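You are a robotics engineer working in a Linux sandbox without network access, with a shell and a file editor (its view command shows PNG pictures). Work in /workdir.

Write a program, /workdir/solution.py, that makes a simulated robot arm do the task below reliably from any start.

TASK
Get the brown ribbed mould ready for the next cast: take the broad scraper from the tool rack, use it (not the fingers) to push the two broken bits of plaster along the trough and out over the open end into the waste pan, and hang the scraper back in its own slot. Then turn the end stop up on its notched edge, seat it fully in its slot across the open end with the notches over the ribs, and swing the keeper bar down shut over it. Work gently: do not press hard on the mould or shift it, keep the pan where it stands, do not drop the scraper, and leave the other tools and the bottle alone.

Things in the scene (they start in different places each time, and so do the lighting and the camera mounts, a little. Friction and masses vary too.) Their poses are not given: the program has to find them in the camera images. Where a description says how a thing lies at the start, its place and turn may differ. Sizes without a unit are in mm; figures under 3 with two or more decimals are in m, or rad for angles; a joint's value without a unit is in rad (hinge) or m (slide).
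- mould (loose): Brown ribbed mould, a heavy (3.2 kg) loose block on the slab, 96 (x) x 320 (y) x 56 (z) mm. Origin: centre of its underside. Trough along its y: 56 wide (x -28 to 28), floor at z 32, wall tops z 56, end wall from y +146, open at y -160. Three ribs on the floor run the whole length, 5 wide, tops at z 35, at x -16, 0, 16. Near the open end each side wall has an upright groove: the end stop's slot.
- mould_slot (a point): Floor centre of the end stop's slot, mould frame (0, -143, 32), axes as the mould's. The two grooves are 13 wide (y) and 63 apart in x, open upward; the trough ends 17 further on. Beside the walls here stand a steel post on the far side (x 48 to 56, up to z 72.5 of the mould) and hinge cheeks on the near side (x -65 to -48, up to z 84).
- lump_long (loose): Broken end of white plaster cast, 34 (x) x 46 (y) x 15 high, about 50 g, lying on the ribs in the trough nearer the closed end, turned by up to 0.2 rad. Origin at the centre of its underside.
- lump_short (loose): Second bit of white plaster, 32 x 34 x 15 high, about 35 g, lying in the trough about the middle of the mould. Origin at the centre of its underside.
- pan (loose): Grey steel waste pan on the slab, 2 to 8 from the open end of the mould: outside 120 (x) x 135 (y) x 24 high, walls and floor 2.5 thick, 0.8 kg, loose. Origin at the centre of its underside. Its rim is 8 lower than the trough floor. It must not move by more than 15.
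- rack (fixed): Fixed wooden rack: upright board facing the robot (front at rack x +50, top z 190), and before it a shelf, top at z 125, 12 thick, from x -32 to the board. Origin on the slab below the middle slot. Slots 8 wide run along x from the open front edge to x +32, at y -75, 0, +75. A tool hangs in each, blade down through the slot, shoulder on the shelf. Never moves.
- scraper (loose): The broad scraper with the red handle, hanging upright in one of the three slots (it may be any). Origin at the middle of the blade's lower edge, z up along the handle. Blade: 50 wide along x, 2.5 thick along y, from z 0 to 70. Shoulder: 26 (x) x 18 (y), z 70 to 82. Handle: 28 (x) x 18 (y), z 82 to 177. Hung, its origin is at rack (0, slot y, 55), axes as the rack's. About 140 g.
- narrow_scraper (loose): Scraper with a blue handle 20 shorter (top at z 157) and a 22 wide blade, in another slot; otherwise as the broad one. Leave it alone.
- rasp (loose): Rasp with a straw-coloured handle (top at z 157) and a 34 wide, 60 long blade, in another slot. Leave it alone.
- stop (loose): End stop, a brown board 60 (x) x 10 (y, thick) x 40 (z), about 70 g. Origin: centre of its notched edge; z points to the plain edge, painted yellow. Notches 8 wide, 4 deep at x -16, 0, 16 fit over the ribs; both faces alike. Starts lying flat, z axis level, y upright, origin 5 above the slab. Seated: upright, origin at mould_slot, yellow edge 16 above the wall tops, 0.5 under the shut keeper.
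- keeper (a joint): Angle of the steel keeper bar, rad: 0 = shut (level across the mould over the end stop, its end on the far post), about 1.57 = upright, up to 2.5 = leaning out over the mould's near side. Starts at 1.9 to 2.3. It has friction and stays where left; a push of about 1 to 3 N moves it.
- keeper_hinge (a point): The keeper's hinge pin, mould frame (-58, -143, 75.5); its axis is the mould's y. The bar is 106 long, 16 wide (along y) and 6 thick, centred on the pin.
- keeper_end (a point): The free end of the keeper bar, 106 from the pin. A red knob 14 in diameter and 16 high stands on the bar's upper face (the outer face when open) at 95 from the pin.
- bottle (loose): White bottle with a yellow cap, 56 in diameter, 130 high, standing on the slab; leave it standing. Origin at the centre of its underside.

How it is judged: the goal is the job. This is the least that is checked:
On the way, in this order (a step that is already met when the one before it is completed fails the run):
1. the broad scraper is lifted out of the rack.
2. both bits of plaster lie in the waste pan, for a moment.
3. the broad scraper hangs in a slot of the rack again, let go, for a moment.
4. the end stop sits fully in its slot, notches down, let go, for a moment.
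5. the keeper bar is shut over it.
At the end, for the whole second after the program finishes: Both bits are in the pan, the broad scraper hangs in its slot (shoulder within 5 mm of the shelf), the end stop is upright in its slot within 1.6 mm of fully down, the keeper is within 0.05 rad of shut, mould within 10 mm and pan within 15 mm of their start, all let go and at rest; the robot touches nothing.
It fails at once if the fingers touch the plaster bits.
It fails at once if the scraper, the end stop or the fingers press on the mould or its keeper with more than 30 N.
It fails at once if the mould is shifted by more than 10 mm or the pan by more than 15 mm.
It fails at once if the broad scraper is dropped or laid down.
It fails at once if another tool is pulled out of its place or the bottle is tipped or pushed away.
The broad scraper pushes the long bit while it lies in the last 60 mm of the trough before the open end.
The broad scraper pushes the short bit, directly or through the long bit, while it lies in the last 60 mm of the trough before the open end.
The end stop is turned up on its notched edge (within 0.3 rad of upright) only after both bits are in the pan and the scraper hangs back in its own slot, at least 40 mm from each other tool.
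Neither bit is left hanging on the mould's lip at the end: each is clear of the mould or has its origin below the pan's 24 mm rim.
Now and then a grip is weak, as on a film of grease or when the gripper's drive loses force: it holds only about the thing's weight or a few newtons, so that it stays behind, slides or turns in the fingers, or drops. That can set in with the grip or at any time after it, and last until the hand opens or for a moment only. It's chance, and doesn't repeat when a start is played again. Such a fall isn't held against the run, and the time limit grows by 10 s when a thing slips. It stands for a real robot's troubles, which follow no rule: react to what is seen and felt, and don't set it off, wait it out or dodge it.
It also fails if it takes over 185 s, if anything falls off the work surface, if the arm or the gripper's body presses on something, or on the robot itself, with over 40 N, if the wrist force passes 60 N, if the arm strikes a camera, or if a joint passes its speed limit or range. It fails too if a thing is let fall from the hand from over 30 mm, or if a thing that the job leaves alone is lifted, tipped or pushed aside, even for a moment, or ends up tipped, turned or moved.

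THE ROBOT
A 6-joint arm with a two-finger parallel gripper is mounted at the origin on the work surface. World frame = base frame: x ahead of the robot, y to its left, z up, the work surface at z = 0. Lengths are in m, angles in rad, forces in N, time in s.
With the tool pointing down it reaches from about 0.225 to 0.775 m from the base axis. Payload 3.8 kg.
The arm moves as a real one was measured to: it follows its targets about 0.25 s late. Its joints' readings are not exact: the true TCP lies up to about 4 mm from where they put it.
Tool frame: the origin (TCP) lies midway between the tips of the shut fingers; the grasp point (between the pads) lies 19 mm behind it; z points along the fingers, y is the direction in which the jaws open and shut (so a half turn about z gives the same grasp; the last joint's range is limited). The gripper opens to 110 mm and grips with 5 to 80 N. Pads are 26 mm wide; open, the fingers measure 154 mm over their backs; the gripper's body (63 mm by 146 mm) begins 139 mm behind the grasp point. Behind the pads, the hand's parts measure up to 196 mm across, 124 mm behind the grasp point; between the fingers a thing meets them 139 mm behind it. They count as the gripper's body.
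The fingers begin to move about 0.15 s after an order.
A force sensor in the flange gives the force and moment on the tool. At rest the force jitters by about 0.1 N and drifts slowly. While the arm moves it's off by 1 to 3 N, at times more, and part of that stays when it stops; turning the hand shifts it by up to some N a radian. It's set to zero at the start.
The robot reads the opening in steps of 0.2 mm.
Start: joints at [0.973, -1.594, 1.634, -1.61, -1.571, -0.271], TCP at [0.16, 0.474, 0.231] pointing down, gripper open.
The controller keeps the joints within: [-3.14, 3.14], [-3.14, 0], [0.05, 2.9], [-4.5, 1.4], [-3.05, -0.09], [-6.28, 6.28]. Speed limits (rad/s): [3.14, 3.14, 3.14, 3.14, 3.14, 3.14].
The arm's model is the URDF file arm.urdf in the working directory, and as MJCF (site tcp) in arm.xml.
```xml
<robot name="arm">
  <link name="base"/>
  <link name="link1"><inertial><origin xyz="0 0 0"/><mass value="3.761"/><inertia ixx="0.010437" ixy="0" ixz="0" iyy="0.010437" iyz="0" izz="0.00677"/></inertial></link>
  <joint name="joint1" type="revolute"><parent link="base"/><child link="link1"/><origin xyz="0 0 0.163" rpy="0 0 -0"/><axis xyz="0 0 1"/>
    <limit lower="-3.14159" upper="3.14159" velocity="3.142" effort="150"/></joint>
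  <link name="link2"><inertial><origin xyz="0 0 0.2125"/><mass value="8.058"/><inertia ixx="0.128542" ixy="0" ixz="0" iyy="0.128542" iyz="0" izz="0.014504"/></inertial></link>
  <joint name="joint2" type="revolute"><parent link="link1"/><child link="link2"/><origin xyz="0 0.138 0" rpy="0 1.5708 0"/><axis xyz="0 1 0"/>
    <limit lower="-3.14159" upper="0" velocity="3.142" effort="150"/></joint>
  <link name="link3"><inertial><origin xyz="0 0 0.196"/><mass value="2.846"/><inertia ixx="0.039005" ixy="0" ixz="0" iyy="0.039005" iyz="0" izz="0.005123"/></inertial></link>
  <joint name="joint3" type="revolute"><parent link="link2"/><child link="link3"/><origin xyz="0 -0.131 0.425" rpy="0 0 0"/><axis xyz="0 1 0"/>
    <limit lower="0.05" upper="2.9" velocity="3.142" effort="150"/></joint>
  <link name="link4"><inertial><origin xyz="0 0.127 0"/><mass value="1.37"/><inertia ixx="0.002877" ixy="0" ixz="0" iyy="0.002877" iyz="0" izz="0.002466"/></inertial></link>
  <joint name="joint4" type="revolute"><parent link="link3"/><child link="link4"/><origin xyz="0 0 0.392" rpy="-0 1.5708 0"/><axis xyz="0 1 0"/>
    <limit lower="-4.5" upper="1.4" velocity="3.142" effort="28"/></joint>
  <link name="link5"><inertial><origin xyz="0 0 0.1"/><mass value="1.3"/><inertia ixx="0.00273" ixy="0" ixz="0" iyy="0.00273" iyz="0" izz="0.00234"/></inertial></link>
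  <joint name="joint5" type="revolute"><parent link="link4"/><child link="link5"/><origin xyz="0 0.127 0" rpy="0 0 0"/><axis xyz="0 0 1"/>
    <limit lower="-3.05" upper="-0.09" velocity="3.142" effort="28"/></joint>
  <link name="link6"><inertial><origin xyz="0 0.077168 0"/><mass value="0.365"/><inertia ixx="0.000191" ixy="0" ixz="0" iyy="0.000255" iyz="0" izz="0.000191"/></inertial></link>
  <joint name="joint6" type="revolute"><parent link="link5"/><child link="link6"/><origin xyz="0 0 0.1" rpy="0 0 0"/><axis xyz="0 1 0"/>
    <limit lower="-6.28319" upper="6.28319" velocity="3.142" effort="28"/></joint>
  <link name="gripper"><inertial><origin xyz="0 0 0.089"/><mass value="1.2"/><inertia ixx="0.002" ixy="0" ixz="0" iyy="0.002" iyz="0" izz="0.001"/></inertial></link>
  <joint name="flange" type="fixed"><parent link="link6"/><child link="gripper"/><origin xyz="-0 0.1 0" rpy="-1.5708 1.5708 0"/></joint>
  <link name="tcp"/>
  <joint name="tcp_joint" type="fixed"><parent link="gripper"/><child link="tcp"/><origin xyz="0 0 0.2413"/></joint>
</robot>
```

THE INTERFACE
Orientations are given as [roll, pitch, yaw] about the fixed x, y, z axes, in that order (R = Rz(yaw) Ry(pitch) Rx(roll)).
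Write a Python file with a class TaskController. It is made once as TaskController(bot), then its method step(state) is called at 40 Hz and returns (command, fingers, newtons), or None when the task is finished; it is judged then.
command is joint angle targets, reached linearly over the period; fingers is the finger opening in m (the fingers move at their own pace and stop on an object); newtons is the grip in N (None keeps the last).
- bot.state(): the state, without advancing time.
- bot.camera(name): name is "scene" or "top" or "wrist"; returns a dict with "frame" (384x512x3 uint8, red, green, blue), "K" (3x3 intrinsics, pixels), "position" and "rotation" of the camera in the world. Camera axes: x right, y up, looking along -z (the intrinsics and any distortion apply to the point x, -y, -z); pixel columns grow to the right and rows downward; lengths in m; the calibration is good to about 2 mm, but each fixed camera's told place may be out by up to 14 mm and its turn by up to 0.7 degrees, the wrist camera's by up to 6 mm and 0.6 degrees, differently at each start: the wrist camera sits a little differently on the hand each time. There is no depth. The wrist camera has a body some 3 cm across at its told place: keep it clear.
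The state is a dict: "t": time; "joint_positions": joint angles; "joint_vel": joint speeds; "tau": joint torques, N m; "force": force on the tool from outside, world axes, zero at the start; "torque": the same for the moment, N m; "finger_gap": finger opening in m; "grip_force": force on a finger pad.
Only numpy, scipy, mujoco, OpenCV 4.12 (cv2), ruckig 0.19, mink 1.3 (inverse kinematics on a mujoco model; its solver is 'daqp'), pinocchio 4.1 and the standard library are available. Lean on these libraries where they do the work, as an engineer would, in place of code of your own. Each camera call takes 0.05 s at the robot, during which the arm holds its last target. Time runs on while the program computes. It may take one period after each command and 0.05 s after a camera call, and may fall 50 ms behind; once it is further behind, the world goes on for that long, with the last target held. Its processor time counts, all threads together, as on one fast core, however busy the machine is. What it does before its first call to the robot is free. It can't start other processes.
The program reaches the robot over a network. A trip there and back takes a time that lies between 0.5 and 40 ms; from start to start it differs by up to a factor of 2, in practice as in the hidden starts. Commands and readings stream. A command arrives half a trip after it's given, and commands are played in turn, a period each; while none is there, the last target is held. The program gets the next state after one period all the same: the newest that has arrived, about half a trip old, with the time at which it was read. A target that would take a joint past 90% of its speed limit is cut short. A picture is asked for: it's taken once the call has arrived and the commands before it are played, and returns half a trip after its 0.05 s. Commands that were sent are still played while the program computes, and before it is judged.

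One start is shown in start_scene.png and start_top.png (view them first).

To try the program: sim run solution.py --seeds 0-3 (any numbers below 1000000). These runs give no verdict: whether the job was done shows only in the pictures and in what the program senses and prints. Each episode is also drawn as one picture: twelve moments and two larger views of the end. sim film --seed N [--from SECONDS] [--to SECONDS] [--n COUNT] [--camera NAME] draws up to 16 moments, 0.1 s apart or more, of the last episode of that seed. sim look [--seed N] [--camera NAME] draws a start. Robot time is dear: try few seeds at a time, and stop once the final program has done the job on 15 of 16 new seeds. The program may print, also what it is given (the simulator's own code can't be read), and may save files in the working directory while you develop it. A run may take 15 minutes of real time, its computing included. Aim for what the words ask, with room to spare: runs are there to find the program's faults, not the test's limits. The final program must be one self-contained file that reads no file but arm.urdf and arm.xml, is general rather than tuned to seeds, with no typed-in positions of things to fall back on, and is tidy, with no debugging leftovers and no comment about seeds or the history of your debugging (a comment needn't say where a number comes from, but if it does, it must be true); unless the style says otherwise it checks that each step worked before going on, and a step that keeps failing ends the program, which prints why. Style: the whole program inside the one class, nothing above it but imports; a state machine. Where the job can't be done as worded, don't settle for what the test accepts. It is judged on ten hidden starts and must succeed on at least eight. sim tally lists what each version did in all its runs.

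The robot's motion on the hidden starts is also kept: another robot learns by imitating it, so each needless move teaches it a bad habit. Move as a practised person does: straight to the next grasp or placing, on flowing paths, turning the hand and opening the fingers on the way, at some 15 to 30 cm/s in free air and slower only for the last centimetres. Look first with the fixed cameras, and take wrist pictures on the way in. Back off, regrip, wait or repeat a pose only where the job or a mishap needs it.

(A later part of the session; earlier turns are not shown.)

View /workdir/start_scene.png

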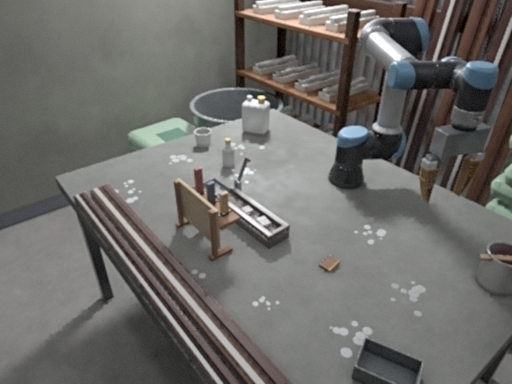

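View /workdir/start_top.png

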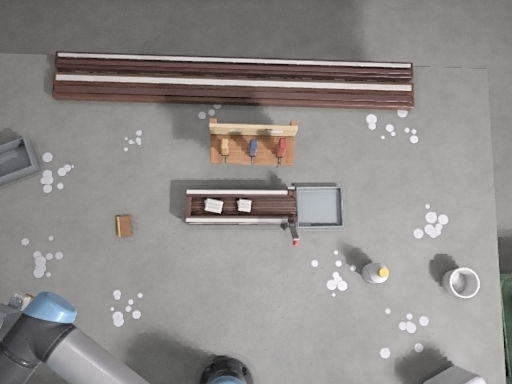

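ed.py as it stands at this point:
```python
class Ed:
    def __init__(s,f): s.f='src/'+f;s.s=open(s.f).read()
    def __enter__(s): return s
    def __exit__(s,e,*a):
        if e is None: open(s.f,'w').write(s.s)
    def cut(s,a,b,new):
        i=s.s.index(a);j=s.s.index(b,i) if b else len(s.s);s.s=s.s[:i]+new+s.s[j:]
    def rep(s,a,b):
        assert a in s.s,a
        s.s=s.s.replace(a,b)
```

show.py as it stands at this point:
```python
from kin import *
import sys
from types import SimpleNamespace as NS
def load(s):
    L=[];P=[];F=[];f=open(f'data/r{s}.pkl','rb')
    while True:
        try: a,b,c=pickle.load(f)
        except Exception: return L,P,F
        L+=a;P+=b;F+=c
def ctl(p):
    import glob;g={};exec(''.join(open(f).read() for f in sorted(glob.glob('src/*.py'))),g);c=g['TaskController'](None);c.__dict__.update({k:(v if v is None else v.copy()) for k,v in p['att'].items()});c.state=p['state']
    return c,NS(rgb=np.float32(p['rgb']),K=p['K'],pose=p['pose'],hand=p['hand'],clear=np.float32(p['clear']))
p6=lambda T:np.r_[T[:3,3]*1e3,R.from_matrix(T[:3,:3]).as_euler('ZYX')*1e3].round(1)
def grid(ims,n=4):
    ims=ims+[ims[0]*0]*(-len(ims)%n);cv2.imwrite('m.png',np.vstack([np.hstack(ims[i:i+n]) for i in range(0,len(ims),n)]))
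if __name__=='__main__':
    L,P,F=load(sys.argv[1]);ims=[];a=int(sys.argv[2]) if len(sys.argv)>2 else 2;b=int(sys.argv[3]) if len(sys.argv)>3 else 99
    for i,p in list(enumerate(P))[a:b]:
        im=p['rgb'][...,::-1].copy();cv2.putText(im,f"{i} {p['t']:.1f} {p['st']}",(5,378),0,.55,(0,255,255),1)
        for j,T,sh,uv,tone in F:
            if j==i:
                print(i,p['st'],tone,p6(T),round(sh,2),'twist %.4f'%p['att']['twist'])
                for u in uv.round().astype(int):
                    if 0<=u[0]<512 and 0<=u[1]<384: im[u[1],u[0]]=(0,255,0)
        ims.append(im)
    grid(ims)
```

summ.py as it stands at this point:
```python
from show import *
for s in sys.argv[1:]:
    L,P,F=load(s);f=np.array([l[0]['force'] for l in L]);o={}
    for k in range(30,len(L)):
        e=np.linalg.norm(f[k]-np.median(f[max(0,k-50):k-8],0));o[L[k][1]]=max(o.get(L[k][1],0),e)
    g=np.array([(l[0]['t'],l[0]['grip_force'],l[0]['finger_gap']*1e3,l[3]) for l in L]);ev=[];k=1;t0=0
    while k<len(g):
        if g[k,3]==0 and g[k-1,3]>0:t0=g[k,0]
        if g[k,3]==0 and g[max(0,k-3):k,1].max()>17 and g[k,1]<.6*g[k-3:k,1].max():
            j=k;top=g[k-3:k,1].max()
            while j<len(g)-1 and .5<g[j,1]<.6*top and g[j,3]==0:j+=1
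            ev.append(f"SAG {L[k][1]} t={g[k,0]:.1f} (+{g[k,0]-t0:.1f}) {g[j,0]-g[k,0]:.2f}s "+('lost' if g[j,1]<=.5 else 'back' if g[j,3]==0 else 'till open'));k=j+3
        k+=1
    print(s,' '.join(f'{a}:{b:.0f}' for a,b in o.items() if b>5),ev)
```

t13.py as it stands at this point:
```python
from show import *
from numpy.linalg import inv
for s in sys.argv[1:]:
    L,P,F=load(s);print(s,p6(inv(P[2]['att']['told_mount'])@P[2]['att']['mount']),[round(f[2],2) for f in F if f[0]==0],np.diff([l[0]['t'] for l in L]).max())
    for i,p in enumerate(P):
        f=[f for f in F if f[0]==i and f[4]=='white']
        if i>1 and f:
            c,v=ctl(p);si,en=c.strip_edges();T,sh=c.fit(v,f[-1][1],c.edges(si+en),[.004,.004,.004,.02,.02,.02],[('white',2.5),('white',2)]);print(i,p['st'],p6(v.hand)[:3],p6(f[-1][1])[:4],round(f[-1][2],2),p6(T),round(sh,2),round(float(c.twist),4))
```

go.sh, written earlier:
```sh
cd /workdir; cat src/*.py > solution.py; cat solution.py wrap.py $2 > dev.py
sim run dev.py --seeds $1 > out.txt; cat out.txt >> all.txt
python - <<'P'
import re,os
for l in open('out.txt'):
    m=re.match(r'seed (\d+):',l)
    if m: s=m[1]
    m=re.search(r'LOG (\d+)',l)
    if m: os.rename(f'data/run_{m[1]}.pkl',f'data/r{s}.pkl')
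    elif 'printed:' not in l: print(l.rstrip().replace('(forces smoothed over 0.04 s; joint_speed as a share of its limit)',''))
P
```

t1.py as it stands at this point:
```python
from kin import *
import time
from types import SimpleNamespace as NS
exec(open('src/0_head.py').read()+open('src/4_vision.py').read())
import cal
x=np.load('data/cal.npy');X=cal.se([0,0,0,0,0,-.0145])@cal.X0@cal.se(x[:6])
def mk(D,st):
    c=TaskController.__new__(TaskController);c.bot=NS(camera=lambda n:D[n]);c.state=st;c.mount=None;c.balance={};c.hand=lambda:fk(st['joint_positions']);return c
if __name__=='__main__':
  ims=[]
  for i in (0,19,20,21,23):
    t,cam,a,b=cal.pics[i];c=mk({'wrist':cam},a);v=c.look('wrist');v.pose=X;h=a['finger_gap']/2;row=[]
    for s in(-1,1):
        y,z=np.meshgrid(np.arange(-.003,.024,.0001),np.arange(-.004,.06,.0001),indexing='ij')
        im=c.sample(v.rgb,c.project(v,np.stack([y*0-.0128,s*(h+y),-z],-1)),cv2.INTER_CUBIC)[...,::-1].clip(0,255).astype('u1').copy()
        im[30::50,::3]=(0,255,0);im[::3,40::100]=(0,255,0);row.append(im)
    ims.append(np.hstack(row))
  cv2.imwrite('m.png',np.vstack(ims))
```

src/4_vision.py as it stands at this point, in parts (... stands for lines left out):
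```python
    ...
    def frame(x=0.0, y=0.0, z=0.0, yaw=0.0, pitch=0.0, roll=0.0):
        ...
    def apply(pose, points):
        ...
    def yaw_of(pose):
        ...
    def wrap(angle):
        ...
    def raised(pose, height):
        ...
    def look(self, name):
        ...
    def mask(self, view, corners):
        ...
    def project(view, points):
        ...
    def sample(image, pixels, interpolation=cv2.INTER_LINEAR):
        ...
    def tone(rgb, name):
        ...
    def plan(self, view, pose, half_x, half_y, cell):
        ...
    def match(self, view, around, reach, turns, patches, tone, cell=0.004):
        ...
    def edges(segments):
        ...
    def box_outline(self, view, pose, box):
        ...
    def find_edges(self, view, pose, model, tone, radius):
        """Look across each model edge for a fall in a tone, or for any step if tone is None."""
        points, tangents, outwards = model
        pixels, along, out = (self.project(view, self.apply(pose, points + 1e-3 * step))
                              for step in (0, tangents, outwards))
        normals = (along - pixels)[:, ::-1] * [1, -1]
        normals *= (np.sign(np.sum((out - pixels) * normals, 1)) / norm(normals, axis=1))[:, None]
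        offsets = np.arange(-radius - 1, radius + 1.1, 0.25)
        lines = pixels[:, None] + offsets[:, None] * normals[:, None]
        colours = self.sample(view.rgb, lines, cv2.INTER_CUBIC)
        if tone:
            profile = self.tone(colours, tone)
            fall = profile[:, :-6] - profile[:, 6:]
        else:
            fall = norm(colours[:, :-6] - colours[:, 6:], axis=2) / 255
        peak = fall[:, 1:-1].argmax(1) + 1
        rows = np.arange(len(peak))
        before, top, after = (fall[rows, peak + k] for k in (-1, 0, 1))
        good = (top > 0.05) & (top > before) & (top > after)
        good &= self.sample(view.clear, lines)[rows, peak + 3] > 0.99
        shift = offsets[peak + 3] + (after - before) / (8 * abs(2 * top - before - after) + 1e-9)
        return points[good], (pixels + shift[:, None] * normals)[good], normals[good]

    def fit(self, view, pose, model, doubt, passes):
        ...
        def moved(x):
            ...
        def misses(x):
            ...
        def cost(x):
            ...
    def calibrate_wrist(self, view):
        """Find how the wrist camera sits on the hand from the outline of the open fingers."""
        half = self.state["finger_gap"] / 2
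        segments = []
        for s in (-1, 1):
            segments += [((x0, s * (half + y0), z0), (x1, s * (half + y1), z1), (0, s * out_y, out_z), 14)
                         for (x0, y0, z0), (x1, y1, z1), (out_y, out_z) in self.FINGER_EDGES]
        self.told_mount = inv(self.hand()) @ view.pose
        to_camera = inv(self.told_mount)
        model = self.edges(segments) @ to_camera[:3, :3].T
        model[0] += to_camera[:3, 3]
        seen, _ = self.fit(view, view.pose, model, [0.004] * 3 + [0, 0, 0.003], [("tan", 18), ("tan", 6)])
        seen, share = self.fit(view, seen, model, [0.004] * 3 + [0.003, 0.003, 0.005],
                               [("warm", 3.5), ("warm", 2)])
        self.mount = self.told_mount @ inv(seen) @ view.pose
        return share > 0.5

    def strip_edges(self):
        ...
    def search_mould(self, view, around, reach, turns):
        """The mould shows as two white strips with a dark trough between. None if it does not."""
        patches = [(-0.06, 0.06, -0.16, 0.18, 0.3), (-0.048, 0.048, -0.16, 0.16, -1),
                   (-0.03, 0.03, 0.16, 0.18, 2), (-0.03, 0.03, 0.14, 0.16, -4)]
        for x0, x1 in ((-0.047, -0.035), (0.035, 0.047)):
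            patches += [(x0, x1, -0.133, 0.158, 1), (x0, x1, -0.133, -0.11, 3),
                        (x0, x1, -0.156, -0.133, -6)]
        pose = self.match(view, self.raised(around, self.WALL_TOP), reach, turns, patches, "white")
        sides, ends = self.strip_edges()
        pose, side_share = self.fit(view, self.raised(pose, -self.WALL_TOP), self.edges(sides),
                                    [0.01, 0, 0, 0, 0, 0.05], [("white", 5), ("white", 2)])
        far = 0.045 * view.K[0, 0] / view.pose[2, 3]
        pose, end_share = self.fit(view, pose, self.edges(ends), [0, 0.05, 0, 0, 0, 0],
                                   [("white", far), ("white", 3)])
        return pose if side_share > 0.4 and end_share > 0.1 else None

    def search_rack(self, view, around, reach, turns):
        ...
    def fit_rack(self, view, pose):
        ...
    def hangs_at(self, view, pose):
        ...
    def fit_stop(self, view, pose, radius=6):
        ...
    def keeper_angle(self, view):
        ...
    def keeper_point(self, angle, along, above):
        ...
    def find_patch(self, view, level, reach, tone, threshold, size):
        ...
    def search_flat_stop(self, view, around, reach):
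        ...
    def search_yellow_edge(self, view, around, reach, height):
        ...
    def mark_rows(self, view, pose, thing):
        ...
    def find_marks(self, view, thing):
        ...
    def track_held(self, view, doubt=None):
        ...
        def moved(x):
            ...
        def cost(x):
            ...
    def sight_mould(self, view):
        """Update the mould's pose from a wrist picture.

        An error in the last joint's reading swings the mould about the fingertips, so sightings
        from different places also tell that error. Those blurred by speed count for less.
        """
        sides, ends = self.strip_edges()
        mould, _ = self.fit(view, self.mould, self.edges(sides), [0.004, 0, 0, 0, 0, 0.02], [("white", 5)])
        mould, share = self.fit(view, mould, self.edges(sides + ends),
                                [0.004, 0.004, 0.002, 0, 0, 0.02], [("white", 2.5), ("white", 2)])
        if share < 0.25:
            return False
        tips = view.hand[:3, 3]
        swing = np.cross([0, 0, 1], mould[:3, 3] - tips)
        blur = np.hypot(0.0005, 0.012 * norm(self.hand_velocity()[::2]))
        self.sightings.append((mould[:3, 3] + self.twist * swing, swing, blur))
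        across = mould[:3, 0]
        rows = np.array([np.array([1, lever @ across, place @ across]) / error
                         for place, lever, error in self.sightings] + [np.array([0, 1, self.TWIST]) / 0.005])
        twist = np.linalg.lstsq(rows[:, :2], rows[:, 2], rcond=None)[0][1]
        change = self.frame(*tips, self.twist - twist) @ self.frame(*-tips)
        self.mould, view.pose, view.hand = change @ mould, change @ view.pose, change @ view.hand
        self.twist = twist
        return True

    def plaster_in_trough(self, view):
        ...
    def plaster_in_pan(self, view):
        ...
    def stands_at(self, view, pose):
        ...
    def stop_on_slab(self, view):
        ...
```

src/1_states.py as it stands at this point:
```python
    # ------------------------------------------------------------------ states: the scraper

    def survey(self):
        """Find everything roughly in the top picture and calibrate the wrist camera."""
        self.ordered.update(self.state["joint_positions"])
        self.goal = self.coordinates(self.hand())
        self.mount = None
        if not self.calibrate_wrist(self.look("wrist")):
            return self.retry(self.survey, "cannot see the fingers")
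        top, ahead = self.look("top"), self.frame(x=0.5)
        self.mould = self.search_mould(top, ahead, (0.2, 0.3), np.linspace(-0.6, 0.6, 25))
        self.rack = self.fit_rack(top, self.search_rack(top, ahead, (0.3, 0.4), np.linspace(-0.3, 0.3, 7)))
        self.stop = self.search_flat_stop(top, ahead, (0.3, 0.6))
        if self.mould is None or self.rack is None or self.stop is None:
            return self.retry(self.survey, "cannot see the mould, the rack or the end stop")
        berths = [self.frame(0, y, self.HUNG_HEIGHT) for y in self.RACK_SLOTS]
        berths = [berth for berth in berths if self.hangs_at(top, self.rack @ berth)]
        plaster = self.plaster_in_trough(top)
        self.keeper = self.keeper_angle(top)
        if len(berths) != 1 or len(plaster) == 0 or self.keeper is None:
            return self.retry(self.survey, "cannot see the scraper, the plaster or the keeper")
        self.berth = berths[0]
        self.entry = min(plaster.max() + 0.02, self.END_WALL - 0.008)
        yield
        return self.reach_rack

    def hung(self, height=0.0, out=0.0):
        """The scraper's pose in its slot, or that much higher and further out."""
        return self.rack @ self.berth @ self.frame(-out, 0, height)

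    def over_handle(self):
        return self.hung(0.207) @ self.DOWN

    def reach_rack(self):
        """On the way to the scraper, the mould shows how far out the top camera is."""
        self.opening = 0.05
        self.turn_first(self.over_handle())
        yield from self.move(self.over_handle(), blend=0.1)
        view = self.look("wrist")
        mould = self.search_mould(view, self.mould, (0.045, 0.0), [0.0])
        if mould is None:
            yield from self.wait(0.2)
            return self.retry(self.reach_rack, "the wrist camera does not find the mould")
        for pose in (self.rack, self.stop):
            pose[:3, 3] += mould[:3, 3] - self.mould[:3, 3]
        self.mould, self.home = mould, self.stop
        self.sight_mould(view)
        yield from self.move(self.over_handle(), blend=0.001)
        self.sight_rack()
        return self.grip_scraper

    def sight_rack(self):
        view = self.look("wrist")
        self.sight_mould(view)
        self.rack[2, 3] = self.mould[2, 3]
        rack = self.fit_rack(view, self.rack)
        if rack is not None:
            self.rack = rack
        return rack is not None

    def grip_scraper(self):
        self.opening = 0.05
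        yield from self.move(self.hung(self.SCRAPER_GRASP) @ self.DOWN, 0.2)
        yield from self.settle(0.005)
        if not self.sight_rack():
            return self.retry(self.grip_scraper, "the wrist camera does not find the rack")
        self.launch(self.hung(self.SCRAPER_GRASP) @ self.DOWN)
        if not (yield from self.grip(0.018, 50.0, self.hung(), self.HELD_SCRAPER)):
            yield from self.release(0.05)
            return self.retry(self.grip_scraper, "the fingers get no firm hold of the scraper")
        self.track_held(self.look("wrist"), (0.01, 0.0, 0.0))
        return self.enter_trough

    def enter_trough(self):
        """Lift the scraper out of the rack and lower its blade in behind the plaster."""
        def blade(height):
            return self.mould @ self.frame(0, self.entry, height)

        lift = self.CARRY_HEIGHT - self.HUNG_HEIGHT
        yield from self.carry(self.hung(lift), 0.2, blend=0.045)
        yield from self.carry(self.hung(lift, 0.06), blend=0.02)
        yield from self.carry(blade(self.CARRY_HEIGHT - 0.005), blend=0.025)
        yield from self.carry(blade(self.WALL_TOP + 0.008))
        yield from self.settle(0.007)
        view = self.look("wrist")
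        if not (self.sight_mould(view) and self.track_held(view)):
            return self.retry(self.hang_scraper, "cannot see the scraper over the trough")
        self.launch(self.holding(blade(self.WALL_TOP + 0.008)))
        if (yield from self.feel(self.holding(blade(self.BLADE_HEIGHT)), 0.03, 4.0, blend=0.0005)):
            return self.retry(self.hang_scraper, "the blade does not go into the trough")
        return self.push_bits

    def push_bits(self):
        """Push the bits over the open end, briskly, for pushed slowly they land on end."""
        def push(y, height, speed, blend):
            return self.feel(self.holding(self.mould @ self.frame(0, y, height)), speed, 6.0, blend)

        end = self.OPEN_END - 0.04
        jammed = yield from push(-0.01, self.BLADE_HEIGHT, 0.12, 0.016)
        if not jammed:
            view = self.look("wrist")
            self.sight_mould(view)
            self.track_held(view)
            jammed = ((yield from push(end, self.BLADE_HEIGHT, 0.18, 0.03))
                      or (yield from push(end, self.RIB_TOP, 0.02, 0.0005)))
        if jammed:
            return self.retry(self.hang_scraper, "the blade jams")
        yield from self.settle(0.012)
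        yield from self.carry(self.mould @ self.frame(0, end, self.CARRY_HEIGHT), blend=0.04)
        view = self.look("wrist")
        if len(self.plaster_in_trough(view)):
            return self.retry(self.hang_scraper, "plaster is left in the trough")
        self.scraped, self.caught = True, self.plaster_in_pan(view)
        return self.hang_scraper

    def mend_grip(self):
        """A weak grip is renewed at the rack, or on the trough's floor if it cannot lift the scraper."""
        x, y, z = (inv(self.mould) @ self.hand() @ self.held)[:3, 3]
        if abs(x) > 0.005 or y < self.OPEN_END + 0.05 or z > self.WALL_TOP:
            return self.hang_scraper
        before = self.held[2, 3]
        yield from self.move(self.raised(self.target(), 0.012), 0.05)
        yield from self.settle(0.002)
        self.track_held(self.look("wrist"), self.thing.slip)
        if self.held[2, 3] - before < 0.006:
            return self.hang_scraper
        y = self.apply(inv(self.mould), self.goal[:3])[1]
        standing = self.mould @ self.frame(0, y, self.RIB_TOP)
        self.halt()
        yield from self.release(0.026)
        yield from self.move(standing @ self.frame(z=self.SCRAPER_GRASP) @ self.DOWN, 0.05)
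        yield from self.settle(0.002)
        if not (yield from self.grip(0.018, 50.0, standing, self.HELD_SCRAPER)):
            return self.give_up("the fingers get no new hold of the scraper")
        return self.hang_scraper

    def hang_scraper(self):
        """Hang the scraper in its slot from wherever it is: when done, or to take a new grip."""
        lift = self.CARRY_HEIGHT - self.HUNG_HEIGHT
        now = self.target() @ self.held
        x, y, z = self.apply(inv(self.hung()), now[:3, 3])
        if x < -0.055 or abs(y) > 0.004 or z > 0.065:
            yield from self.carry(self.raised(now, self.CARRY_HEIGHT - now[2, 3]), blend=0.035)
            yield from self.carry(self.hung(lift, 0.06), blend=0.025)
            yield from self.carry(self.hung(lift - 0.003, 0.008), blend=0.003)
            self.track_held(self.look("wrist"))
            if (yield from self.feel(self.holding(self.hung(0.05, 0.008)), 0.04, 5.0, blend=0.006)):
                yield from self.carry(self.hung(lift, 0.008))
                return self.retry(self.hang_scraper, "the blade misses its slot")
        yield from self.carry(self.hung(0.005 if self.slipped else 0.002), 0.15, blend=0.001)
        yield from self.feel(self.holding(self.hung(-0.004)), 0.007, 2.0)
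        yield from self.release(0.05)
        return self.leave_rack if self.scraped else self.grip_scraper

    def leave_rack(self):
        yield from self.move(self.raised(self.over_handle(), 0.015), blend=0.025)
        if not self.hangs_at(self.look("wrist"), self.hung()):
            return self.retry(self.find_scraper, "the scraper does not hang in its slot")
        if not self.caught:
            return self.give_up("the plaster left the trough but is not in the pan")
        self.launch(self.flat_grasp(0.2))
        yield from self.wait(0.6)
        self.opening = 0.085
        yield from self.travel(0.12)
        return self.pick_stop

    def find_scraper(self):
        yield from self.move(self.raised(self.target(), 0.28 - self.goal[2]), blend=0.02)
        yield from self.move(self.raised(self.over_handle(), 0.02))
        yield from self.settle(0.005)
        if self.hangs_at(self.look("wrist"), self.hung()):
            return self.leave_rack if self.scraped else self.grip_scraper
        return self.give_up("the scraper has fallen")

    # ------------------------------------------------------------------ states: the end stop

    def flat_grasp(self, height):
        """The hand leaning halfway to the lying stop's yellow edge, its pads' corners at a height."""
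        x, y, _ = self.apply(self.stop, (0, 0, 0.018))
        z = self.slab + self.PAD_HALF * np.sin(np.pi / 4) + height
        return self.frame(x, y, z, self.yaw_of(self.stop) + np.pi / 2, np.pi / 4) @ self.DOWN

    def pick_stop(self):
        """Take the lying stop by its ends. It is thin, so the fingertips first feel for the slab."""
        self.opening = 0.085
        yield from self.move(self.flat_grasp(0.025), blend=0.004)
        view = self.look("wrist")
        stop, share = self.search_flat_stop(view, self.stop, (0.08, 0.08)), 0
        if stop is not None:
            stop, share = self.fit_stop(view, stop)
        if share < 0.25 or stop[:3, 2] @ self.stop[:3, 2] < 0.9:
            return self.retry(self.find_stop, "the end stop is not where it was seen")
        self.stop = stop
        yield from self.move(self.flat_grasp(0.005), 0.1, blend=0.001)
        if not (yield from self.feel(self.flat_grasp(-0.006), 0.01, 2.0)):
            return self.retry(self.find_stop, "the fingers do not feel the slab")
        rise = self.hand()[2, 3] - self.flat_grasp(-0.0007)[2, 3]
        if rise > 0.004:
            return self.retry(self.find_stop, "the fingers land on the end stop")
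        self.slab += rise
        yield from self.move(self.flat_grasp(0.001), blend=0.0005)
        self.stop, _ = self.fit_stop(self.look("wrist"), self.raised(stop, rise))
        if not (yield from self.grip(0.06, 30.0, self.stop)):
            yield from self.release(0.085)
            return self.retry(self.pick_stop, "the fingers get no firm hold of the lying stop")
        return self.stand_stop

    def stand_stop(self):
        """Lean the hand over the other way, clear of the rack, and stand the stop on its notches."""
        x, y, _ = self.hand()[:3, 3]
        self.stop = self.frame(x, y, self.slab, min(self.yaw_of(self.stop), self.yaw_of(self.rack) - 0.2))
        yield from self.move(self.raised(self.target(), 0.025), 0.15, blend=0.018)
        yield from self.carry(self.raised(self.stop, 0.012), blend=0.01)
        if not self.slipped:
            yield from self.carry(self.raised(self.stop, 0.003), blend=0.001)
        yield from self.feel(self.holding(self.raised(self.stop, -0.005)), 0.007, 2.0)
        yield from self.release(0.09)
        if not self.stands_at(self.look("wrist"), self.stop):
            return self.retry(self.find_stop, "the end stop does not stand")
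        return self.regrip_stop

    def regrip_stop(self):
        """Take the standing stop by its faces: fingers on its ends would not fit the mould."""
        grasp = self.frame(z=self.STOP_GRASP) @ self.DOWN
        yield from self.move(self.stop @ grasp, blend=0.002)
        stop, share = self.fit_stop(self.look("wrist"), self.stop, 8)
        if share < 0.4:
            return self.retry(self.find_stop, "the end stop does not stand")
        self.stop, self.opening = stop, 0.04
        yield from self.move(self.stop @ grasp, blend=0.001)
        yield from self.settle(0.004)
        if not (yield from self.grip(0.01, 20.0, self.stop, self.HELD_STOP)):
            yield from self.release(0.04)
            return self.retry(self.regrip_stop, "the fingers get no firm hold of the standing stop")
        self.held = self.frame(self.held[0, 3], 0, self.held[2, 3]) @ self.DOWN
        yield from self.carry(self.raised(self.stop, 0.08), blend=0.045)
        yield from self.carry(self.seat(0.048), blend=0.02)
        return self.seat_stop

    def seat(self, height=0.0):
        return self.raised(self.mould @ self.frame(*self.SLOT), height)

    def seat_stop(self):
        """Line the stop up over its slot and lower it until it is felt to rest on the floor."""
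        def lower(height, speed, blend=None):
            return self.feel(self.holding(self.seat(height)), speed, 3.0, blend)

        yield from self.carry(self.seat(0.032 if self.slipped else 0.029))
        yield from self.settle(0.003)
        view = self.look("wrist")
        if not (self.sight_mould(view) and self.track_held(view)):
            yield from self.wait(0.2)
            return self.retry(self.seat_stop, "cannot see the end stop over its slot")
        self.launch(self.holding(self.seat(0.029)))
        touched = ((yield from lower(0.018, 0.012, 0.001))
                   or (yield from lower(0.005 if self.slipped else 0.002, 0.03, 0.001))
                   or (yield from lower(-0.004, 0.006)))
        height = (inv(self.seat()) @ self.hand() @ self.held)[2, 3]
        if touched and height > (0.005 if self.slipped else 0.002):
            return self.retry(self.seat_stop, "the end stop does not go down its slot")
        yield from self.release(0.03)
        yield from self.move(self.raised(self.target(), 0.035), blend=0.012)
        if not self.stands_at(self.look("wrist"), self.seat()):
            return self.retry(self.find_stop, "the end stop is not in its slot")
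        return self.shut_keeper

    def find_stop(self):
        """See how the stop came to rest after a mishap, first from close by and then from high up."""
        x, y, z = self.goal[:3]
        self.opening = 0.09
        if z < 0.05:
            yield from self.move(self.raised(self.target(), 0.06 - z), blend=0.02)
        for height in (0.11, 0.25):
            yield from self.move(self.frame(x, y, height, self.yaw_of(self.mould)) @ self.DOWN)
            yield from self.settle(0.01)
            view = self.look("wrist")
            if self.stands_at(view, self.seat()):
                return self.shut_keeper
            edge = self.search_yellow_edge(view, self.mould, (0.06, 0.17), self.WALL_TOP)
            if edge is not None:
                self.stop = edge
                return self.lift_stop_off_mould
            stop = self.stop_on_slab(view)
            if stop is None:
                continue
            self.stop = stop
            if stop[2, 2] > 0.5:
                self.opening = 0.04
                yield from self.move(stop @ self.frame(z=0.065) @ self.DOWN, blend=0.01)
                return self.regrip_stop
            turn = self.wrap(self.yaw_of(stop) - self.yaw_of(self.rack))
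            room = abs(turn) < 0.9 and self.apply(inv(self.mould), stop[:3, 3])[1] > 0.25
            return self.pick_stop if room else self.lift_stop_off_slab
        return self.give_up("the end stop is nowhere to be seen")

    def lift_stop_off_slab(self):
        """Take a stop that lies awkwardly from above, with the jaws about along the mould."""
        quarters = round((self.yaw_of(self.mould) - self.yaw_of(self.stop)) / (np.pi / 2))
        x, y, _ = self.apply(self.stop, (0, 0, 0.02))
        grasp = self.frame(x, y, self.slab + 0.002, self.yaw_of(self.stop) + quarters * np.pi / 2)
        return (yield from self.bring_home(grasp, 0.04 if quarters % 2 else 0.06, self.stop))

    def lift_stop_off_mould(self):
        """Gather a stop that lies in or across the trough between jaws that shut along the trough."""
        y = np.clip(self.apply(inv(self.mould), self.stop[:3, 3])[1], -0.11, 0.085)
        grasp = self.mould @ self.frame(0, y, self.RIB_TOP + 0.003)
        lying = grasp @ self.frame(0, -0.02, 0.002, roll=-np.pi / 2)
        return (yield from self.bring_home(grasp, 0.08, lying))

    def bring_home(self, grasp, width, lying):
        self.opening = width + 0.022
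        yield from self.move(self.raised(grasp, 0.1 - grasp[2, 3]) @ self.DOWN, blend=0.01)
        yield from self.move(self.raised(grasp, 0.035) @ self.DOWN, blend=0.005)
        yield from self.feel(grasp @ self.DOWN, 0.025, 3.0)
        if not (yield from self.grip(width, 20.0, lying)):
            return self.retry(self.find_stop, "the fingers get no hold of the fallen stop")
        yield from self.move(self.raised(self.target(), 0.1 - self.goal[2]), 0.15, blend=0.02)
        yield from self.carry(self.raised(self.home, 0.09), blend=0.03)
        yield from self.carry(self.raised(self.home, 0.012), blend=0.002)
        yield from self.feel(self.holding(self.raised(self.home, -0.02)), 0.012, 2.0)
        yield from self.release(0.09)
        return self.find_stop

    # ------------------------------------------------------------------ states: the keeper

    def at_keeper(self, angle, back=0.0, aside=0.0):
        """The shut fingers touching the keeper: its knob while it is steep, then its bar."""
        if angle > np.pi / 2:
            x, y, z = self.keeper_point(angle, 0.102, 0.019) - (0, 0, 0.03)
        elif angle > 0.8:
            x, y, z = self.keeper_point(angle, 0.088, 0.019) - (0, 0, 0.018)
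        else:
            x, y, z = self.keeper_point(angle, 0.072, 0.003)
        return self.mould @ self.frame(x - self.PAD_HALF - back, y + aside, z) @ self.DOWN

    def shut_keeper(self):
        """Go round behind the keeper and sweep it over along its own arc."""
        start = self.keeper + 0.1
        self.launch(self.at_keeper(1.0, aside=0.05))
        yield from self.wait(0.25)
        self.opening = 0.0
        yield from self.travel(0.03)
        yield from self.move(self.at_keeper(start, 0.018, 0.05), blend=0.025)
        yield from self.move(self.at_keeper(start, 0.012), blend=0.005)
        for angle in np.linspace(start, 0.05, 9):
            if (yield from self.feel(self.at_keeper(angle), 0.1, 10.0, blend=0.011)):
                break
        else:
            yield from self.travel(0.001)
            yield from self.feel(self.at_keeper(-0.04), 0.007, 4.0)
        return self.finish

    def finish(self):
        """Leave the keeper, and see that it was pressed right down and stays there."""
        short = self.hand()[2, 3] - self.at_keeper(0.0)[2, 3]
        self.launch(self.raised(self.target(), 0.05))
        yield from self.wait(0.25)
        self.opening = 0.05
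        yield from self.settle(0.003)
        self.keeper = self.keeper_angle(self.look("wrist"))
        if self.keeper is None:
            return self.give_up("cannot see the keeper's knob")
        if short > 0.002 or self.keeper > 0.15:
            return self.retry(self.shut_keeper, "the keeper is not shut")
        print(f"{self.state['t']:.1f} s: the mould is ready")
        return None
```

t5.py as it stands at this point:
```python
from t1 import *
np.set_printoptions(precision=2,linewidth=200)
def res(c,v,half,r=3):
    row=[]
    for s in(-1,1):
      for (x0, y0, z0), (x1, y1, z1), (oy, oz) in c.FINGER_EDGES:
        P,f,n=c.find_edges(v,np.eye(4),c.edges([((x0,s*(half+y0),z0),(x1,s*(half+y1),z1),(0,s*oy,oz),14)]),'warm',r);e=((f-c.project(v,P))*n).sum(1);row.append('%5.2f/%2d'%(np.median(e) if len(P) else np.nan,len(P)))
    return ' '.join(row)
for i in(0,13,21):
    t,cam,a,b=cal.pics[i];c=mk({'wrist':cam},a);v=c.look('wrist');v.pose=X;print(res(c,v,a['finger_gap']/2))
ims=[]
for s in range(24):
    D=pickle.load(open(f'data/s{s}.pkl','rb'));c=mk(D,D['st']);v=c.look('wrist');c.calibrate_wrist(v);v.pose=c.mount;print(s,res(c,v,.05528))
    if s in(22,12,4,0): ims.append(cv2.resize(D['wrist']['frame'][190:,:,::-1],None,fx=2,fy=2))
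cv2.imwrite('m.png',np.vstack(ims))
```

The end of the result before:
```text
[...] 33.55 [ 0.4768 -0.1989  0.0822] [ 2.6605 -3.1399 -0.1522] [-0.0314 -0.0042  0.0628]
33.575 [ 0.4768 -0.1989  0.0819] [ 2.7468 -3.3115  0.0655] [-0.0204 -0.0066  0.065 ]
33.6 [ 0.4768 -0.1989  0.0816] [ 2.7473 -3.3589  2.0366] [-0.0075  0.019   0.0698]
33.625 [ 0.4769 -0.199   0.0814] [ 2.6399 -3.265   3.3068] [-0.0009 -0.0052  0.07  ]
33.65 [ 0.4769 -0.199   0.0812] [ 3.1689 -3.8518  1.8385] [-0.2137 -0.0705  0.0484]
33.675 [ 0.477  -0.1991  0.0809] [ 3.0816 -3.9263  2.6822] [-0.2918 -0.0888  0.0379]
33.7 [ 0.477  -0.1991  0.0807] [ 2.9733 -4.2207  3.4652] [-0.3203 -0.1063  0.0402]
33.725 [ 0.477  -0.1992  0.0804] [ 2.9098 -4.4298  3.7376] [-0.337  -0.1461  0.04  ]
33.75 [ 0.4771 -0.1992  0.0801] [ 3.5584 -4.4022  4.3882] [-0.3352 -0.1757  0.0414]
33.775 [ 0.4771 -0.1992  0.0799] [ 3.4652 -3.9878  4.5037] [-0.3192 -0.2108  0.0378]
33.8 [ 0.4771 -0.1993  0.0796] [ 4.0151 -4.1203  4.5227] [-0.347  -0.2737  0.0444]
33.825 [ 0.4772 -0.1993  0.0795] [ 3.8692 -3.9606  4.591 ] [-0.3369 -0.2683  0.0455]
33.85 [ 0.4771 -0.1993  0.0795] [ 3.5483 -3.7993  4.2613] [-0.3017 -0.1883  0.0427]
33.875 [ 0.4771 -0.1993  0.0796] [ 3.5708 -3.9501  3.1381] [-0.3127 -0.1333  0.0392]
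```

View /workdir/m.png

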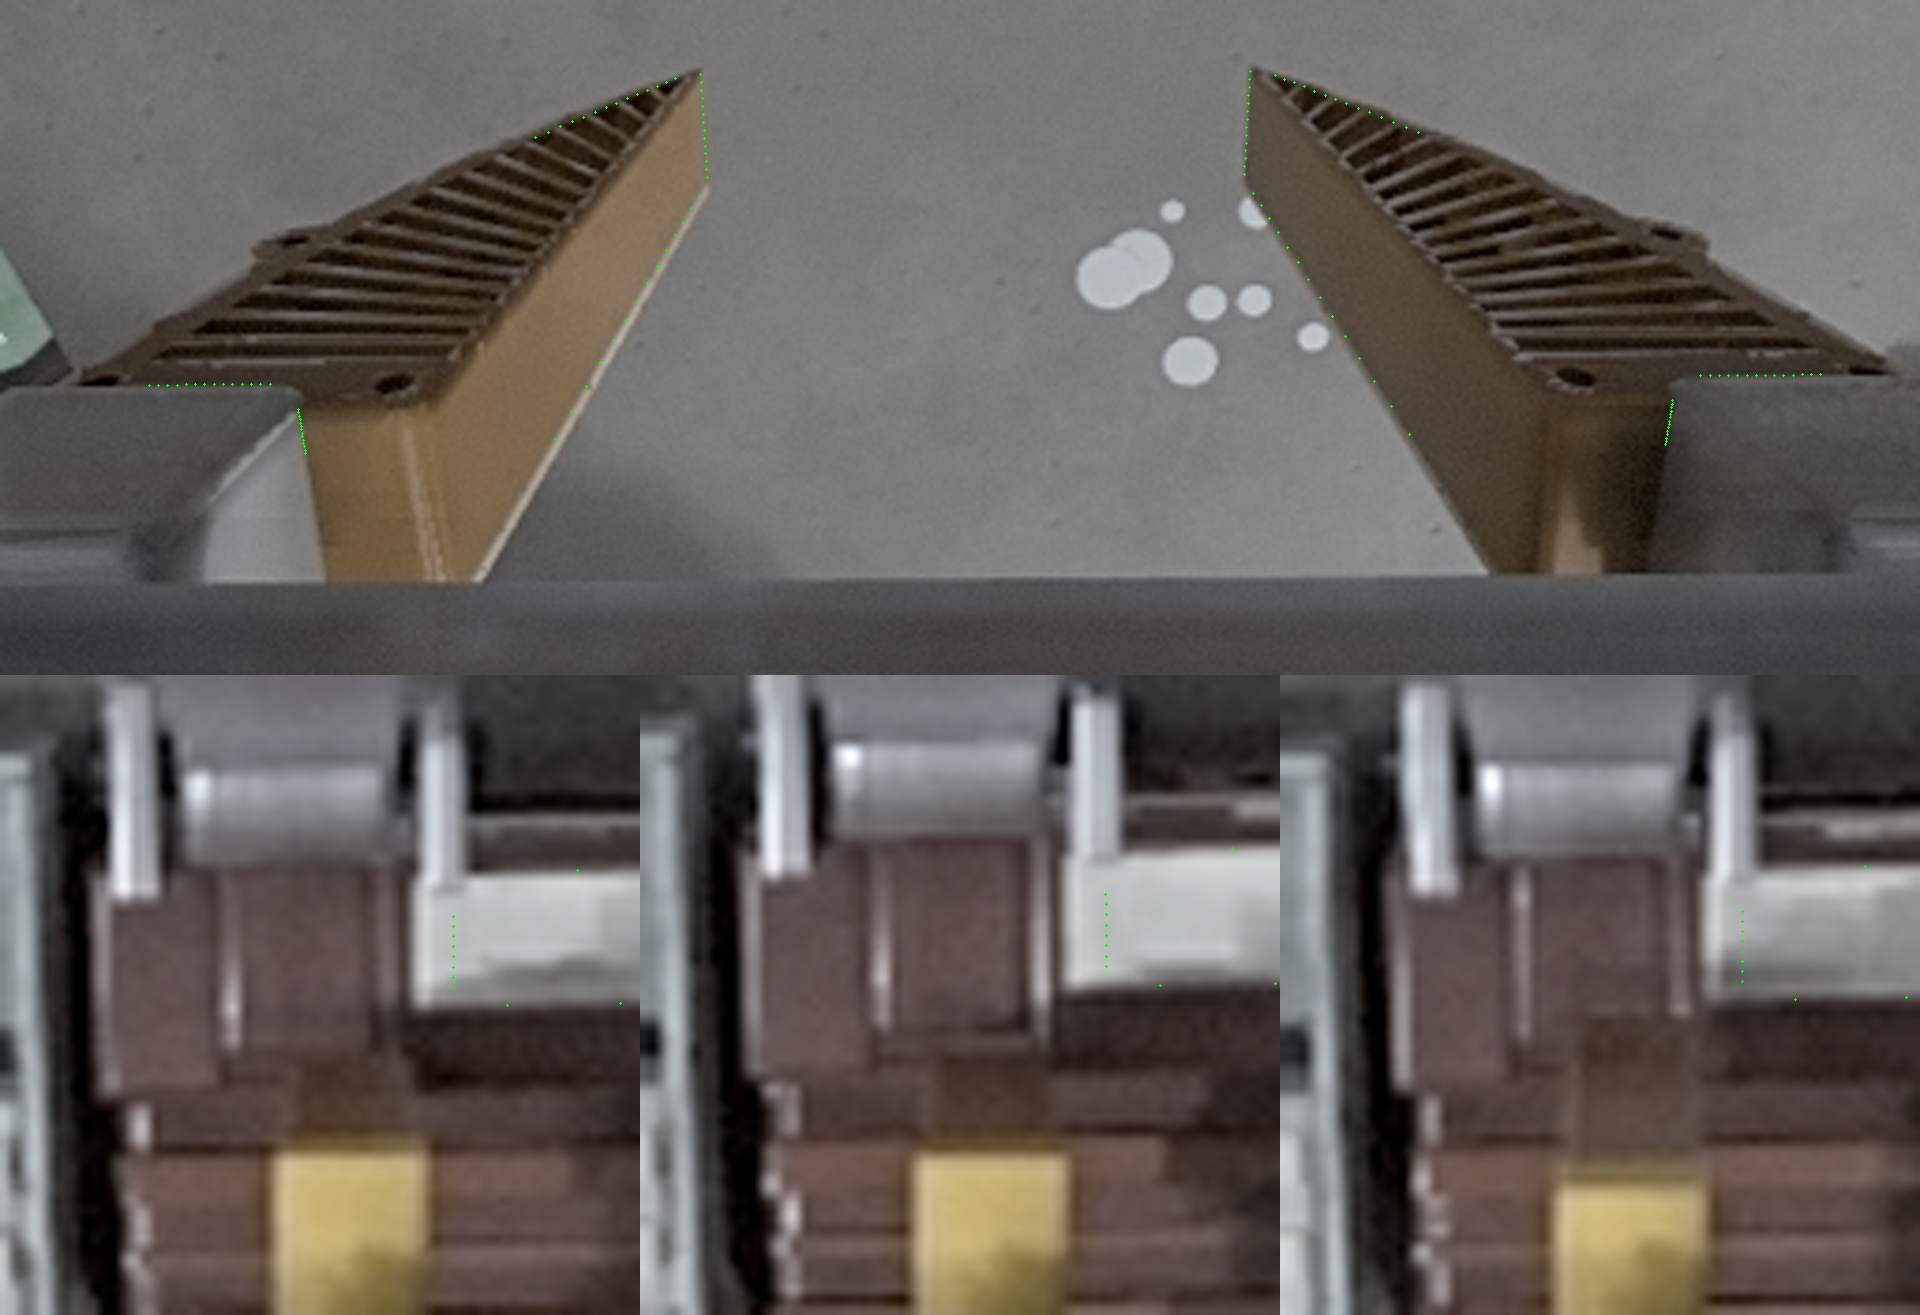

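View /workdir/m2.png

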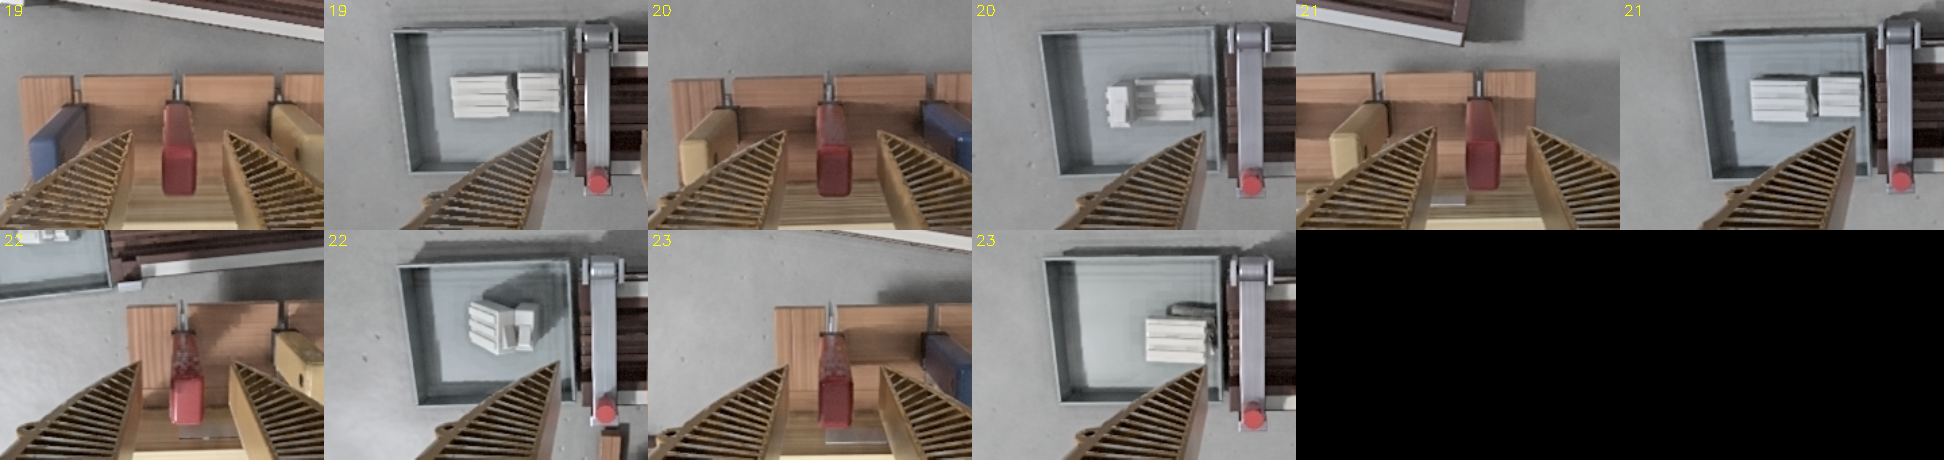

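```bash
cd /workdir; python - <<'E'
from ed import Ed
with Ed('4_vision.py') as e:
    e.rep("self.told_mount = inv(self.hand()) @ view.pose","self.told_mount = inv(self.hand() @ self.frame(yaw=-self.twist)) @ view.pose")
    e.rep("        peak = fall[:, 1:-1]","""        if radius > 4:  # A wide search must not be caught by thin glints.
            fall = 2 * gaussian_filter1d(fall, 6, axis=1, mode="constant")
        peak = fall[:, 1:-1]""")
    e.rep("side_share > 0.4","side_share > 0.25")
    e.rep("""        mould, share = self.fit(view, mould, self.edges(sides + ends),""","""        mould, end_share = self.fit(view, mould, self.edges(ends), [0, 0.01, 0, 0, 0, 0],
                                    [("white", 8), ("white", 2)])
        mould, share = self.fit(view, mould, self.edges(sides + ends),""")
    e.rep("        if share < 0.25:\n            return False\n        tips","        if share < 0.25 or end_share < 0.1:\n            return False\n        tips")
with Ed('1_states.py') as e:
    e.rep("""        stop, share = self.fit_stop(self.look("wrist"), self.stop, 8)
        if share < 0.4:""","""        view = self.look("wrist")
        stop, _ = self.fit_stop(view, self.stop, 10)
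        if not self.stands_at(view, stop):""")
    e.rep("""            return self.retry(self.seat_stop, "the end stop does not go down its slot")
""","""            why = "the end stop does not go down its slot"
            return self.retry(self.put_stop_back if self.setbacks[why] % 2 else self.seat_stop, why)
""")
    e.rep("    def find_stop(self):",'''    def put_stop_back(self):
        """Stand the stop on the slab again, which squares it for a new grip."""
        yield from self.carry(self.seat(0.05), blend=0.005)
        yield from self.carry(self.raised(self.stop, 0.08), blend=0.03)
        return (yield from self.set_down(self.stop))

    def set_down(self, pose):
        yield from self.carry(self.raised(pose, 0.008), blend=0.002)
        yield from self.feel(self.holding(self.raised(pose, -0.02)), 0.008, 2.0)
        yield from self.release(0.09)
        return self.find_stop

    def find_stop(self):''')
    e.cut("        yield from self.carry(self.raised(self.home, 0.012)","    # ------------------------------------------------------------------ states: the keeper","        return (yield from self.set_down(self.home))\n\n")
    e.rep("""            yield from self.settle(0.01)
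            view = self.look("wrist")
            if self.stands_at""","""            yield from self.settle(0.003)
            view = self.look("wrist")
            if self.stands_at""")
    e.rep("""                self.stop = edge
""","""                beside = self.project(view, self.apply(edge, [[(0, -0.018, 0), (0, 0.018, 0)]]))
                behind, ahead = self.sample(view.rgb, beside)[0, :, 0]
                self.stop = edge @ self.frame(yaw=0 if behind > ahead else np.pi)
""")
    e.rep("""        lying = grasp @ self.frame(0, -0.02, 0.002, roll=-np.pi / 2)
""","""        quarters = round((self.yaw_of(self.stop) - self.yaw_of(self.mould)) / (np.pi / 2))
        lying = grasp @ self.frame(0, 0, 0.002, quarters * np.pi / 2, 0, -np.pi / 2) @ self.frame(z=-0.02)
""")
    e.rep("""    def bring_home(self, grasp, width, lying):
""","""    def bring_home(self, grasp, width, lying):
        \"\"\"Lay a fallen stop down as it lay at first.\"\"\"
""")
E
cat > t17.py <<'E'
from show import *
from numpy.linalg import inv
import glob
g={};exec(''.join(open(f).read() for f in sorted(glob.glob('src/*.py'))),g)
for s in range(24):
    D=pickle.load(open(f'data/s{s}.pkl','rb'));c=g['TaskController'](NS(camera=lambda n:D[n]));c.step(D['st']);print(s,p6(inv(c.told_mount)@c.mount),p6(c.mould)[:4],round(c.entry,3),c.keeper,c.berth[1,3])
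for s in (4,24):
  L,P,F=load(s)
  for p in P:
    if p['st']=='seat_stop': c,v=ctl(p);c.twist=float(c.twist);print(s,c.sight_mould(v),p6(c.mould))
E
python t17.py 2>&1 | grep -v leak; bash go.sh 24-27; python summ.py {24..27}; python t13.py 24 25
```

```text
0 [-1.4 -3.6 -2.4 -6.9 -2.2  0.7] [ 555.4  -33.6    0.  -195.7] 0.132 2.35 -0.075
1 [ 3.4 -1.6 -0.2  3.6  1.7  3.7] [504.1  65.6   0.  186.4] 0.122 1.97 0.075
2 [-1.3  0.5  2.1  0.5  4.2  2.7] [542.  -87.1   0.   27.7] 0.124 2.0300000000000002 0.075
3 [-3.4 -2.8  0.3  4.5  7.1  2.8] [ 581.   -58.2    0.  -173.6] 0.138 2.27 0.0
4 [-2.   5.3 -1.6 -4.  -0.2  0.8] [ 529.4  -37.1    0.  -212.8] 0.122 2.07 0.0
5 [-0.5  2.9 -4.9  5.5  0.5  1.2] [ 548.4  -33.5    0.  -191.2] 0.12 2.31 0.075
6 [-2.7 -0.5  3.6  3.1  2.5  3.3] [501.3 -15.7   0.   50.8] 0.132 1.93 0.075
7 [ 1.7  0.5  0.7  4.8 -3.   5.3] [ 560.   -16.4    0.  -160.6] 0.136 2.35 0.0
8 [ 1.7 -1.2  0.4 -6.6 -2.8  1.5] [508.9  11.6   0.   19. ] 0.124 2.0300000000000002 0.0
9 [-2.9 -0.8  1.5 -1.3 -1.  -5.6] [590.2 -41.1   0.  -10.4] 0.138 2.05 0.0
10 [ 2.8 -2.2 -4.3  3.9  4.  -0.1] [568.1 -17.6   0.  -94.7] 0.116 1.96 0.075
11 [-1.5 -3.4 -3.7 -3.4 -6.2  1.6] [ 522.1    8.7    0.  -142.1] 0.136 2.18 -0.075
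12 [-0.8  1.8  4.  -2.1  4.9  3.6] [528.   67.4   0.  -33.9] 0.116 2.12 0.075
13 [-3.  -0.7  2.6 -1.9 -3.9 -2.8] [577.6  75.1   0.   -2.7] 0.138 2.16 0.0
14 [-2.3 -2.6  0.2  0.7  3.3 -1.8] [536.  -58.7   0.  -39.8] 0.128 2.0 0.075
15 [5.3 1.7 3.7 0.2 0.1 9. ] [ 572.4   45.4    0.  -144.7] 0.116 2.07 0.0
16 [ 0.6 -2.9  2.4 -2.8 -1.6  3.4] [506.7  15.6   0.   79. ] 0.114 2.2 -0.075
17 [ 0.5  2.8  4.3 -7.  -1.9  0. ] [ 505.6  -67.2    0.  -160.3] 0.124 2.14 0.0
18 [-2.1 -3.7  3.  -5.9  2.6  1.8] [ 532.6   36.8    0.  -123.4] 0.126 2.23 0.0
19 [ 1.9 -1.8 -0.6 -8.1  2.2 -5.1] [ 564.5   12.2    0.  -157.6] 0.13 2.09 0.0
20 [-1.4  0.9  1.8  2.2  3.9  6.3] [520.9   4.4   0.  -16.7] 0.114 2.27 0.0
21 [-0.8 -1.7 -2.9  3.6 -2.7 -3.3] [518.8 -24.8   0.   62.3] 0.138 2.1 -0.075
22 [-0.1  1.6  1.6 -1.1 -5.  -1.2] [ 577.4  -32.3    0.  -199.1] 0.138 2.02 0.075
23 [-1.1 -1.5  3.8 -4.6 -2.   5.3] [ 564.8  -40.8    0.  -177. ] 0.132 2.14 -0.075
4 True [ 560.6  -35.     0.3 -176.9    0.     0. ]
4 True [ 561.   -31.9    0.5 -177.1    0.     0. ]
24 True [ 504.   -62.1    0.2 -196.7    0.     0. ]
24 True [ 504.   -62.1    0.2 -197.     0.     0. ]
24 True [ 504.   -62.1    0.2 -196.7    0.     0. ]
24 True [ 504.   -62.     0.2 -196.7    0.     0. ]
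24 True [ 504.   -62.     0.1 -197.1    0.     0. ]
seed 24: ran (39.58 s)
  peaks : {'wrist_N': 11.43, 'joint_speed': 0.66}
    38.2 s: the mould is ready
seed 25: ran (40.3 s)
  peaks : {'wrist_N': 10.28, 'joint_speed': 0.67}
    38.9 s: the mould is ready
seed 26: ran (39.06 s)
  peaks : {'wrist_N': 11.66, 'joint_speed': 0.67}
    37.7 s: the mould is ready
seed 27: ran (38.94 s)
  peaks : {'wrist_N': 10.01, 'joint_speed': 0.66}
    37.5 s: the mould is ready
4 run
24 hang_scraper:11 pick_stop:6 stand_stop:9 seat_stop:11 finish:12 []
25 hang_scraper:12 pick_stop:7 stand_stop:13 finish:8 []
26 hang_scraper:14 pick_stop:7 stand_stop:10 seat_stop:10 finish:12 []
27 hang_scraper:12 pick_stop:6 stand_stop:9 finish:6 []
24 [ 3.9  5.  -1.2  5.   2.6 -3. ] [np.float64(0.62), np.float64(0.97)] 0.175
2 reach_rack [568.6  74.4 255.9] [ 501.8  -61.8    0.4 -181.2] 1.0 [ 503.   -62.4    0.1 -181.3  -24.    -9. ] 1.0 0.016
3 reach_rack [667.6 -24.9 261.6] [ 502.1  -61.7    0.  -181.1] 0.81 [ 502.4  -61.7    0.1 -180.4   -6.6   -3. ] 0.81 0.016
4 grip_scraper [697.1 -56.9 173.7] [ 502.1  -61.3   -0.  -181.2] 0.49 [ 501.8  -61.2    0.2 -181.3    5.7    0.4] 0.49 0.016
6 enter_trough [523.6  62.7 184. ] [ 501.6  -61.9    0.6 -181.5] 0.83 [ 502.1  -62.2    0.  -182.2   -8.    -7.9] 0.85 0.0159
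7 push_bits [506.5 -29.9 153.1] [ 501.8  -61.9    0.2 -180.2] 0.79 [ 501.9  -61.9    0.2 -180.6   -1.6   -2.1] 0.79 0.0153
15 seat_stop [ 476.2 -201.7   89.9] [ 501.8  -61.7    0.  -181.2] 0.58 [ 501.9  -61.8   -0.  -181.4   -0.7   -1. ] 0.58 0.0154
25 [ 2.9 -2.5 -0.5  5.   4.1 -2. ] [np.float64(0.68), np.float64(0.91)] 0.1583
2 reach_rack [556.9  34.1 256. ] [498.3 -83.9   0.5 -66. ] 1.0 [498.6 -84.    0.2 -66.1  -7.1  -5. ] 1.0 0.016
3 reach_rack [651.4 -60.1 261.6] [498.4 -83.8   0.2 -66. ] 1.0 [499.2 -83.8   0.5 -66.2 -13.5   1.5] 1.0 0.016
4 grip_scraper [681.4 -86.6 173.8] [498.7 -83.5   0.3 -66.4] 0.5 [498.4 -83.4   0.4 -66.2   4.8  -1.2] 0.5 0.016
6 enter_trough [506.7  34.1 184.3] [498.2 -83.7   0.5 -66.5] 0.86 [498.3 -83.8   0.3 -66.7  -1.3  -2.3] 0.86 0.0158
7 push_bits [500.9 -50.4 153. ] [498.4 -83.9   0.1 -64.8] 0.83 [498.4 -83.9   0.1 -65.    0.   -0.9] 0.83 0.015
15 seat_stop [ 488.9 -225.5   90.2] [498.6 -83.4  -0.4 -64.2] 0.58 [499.2 -83.4  -1.  -64.2  -7.6   0.1] 0.58 0.0151
```

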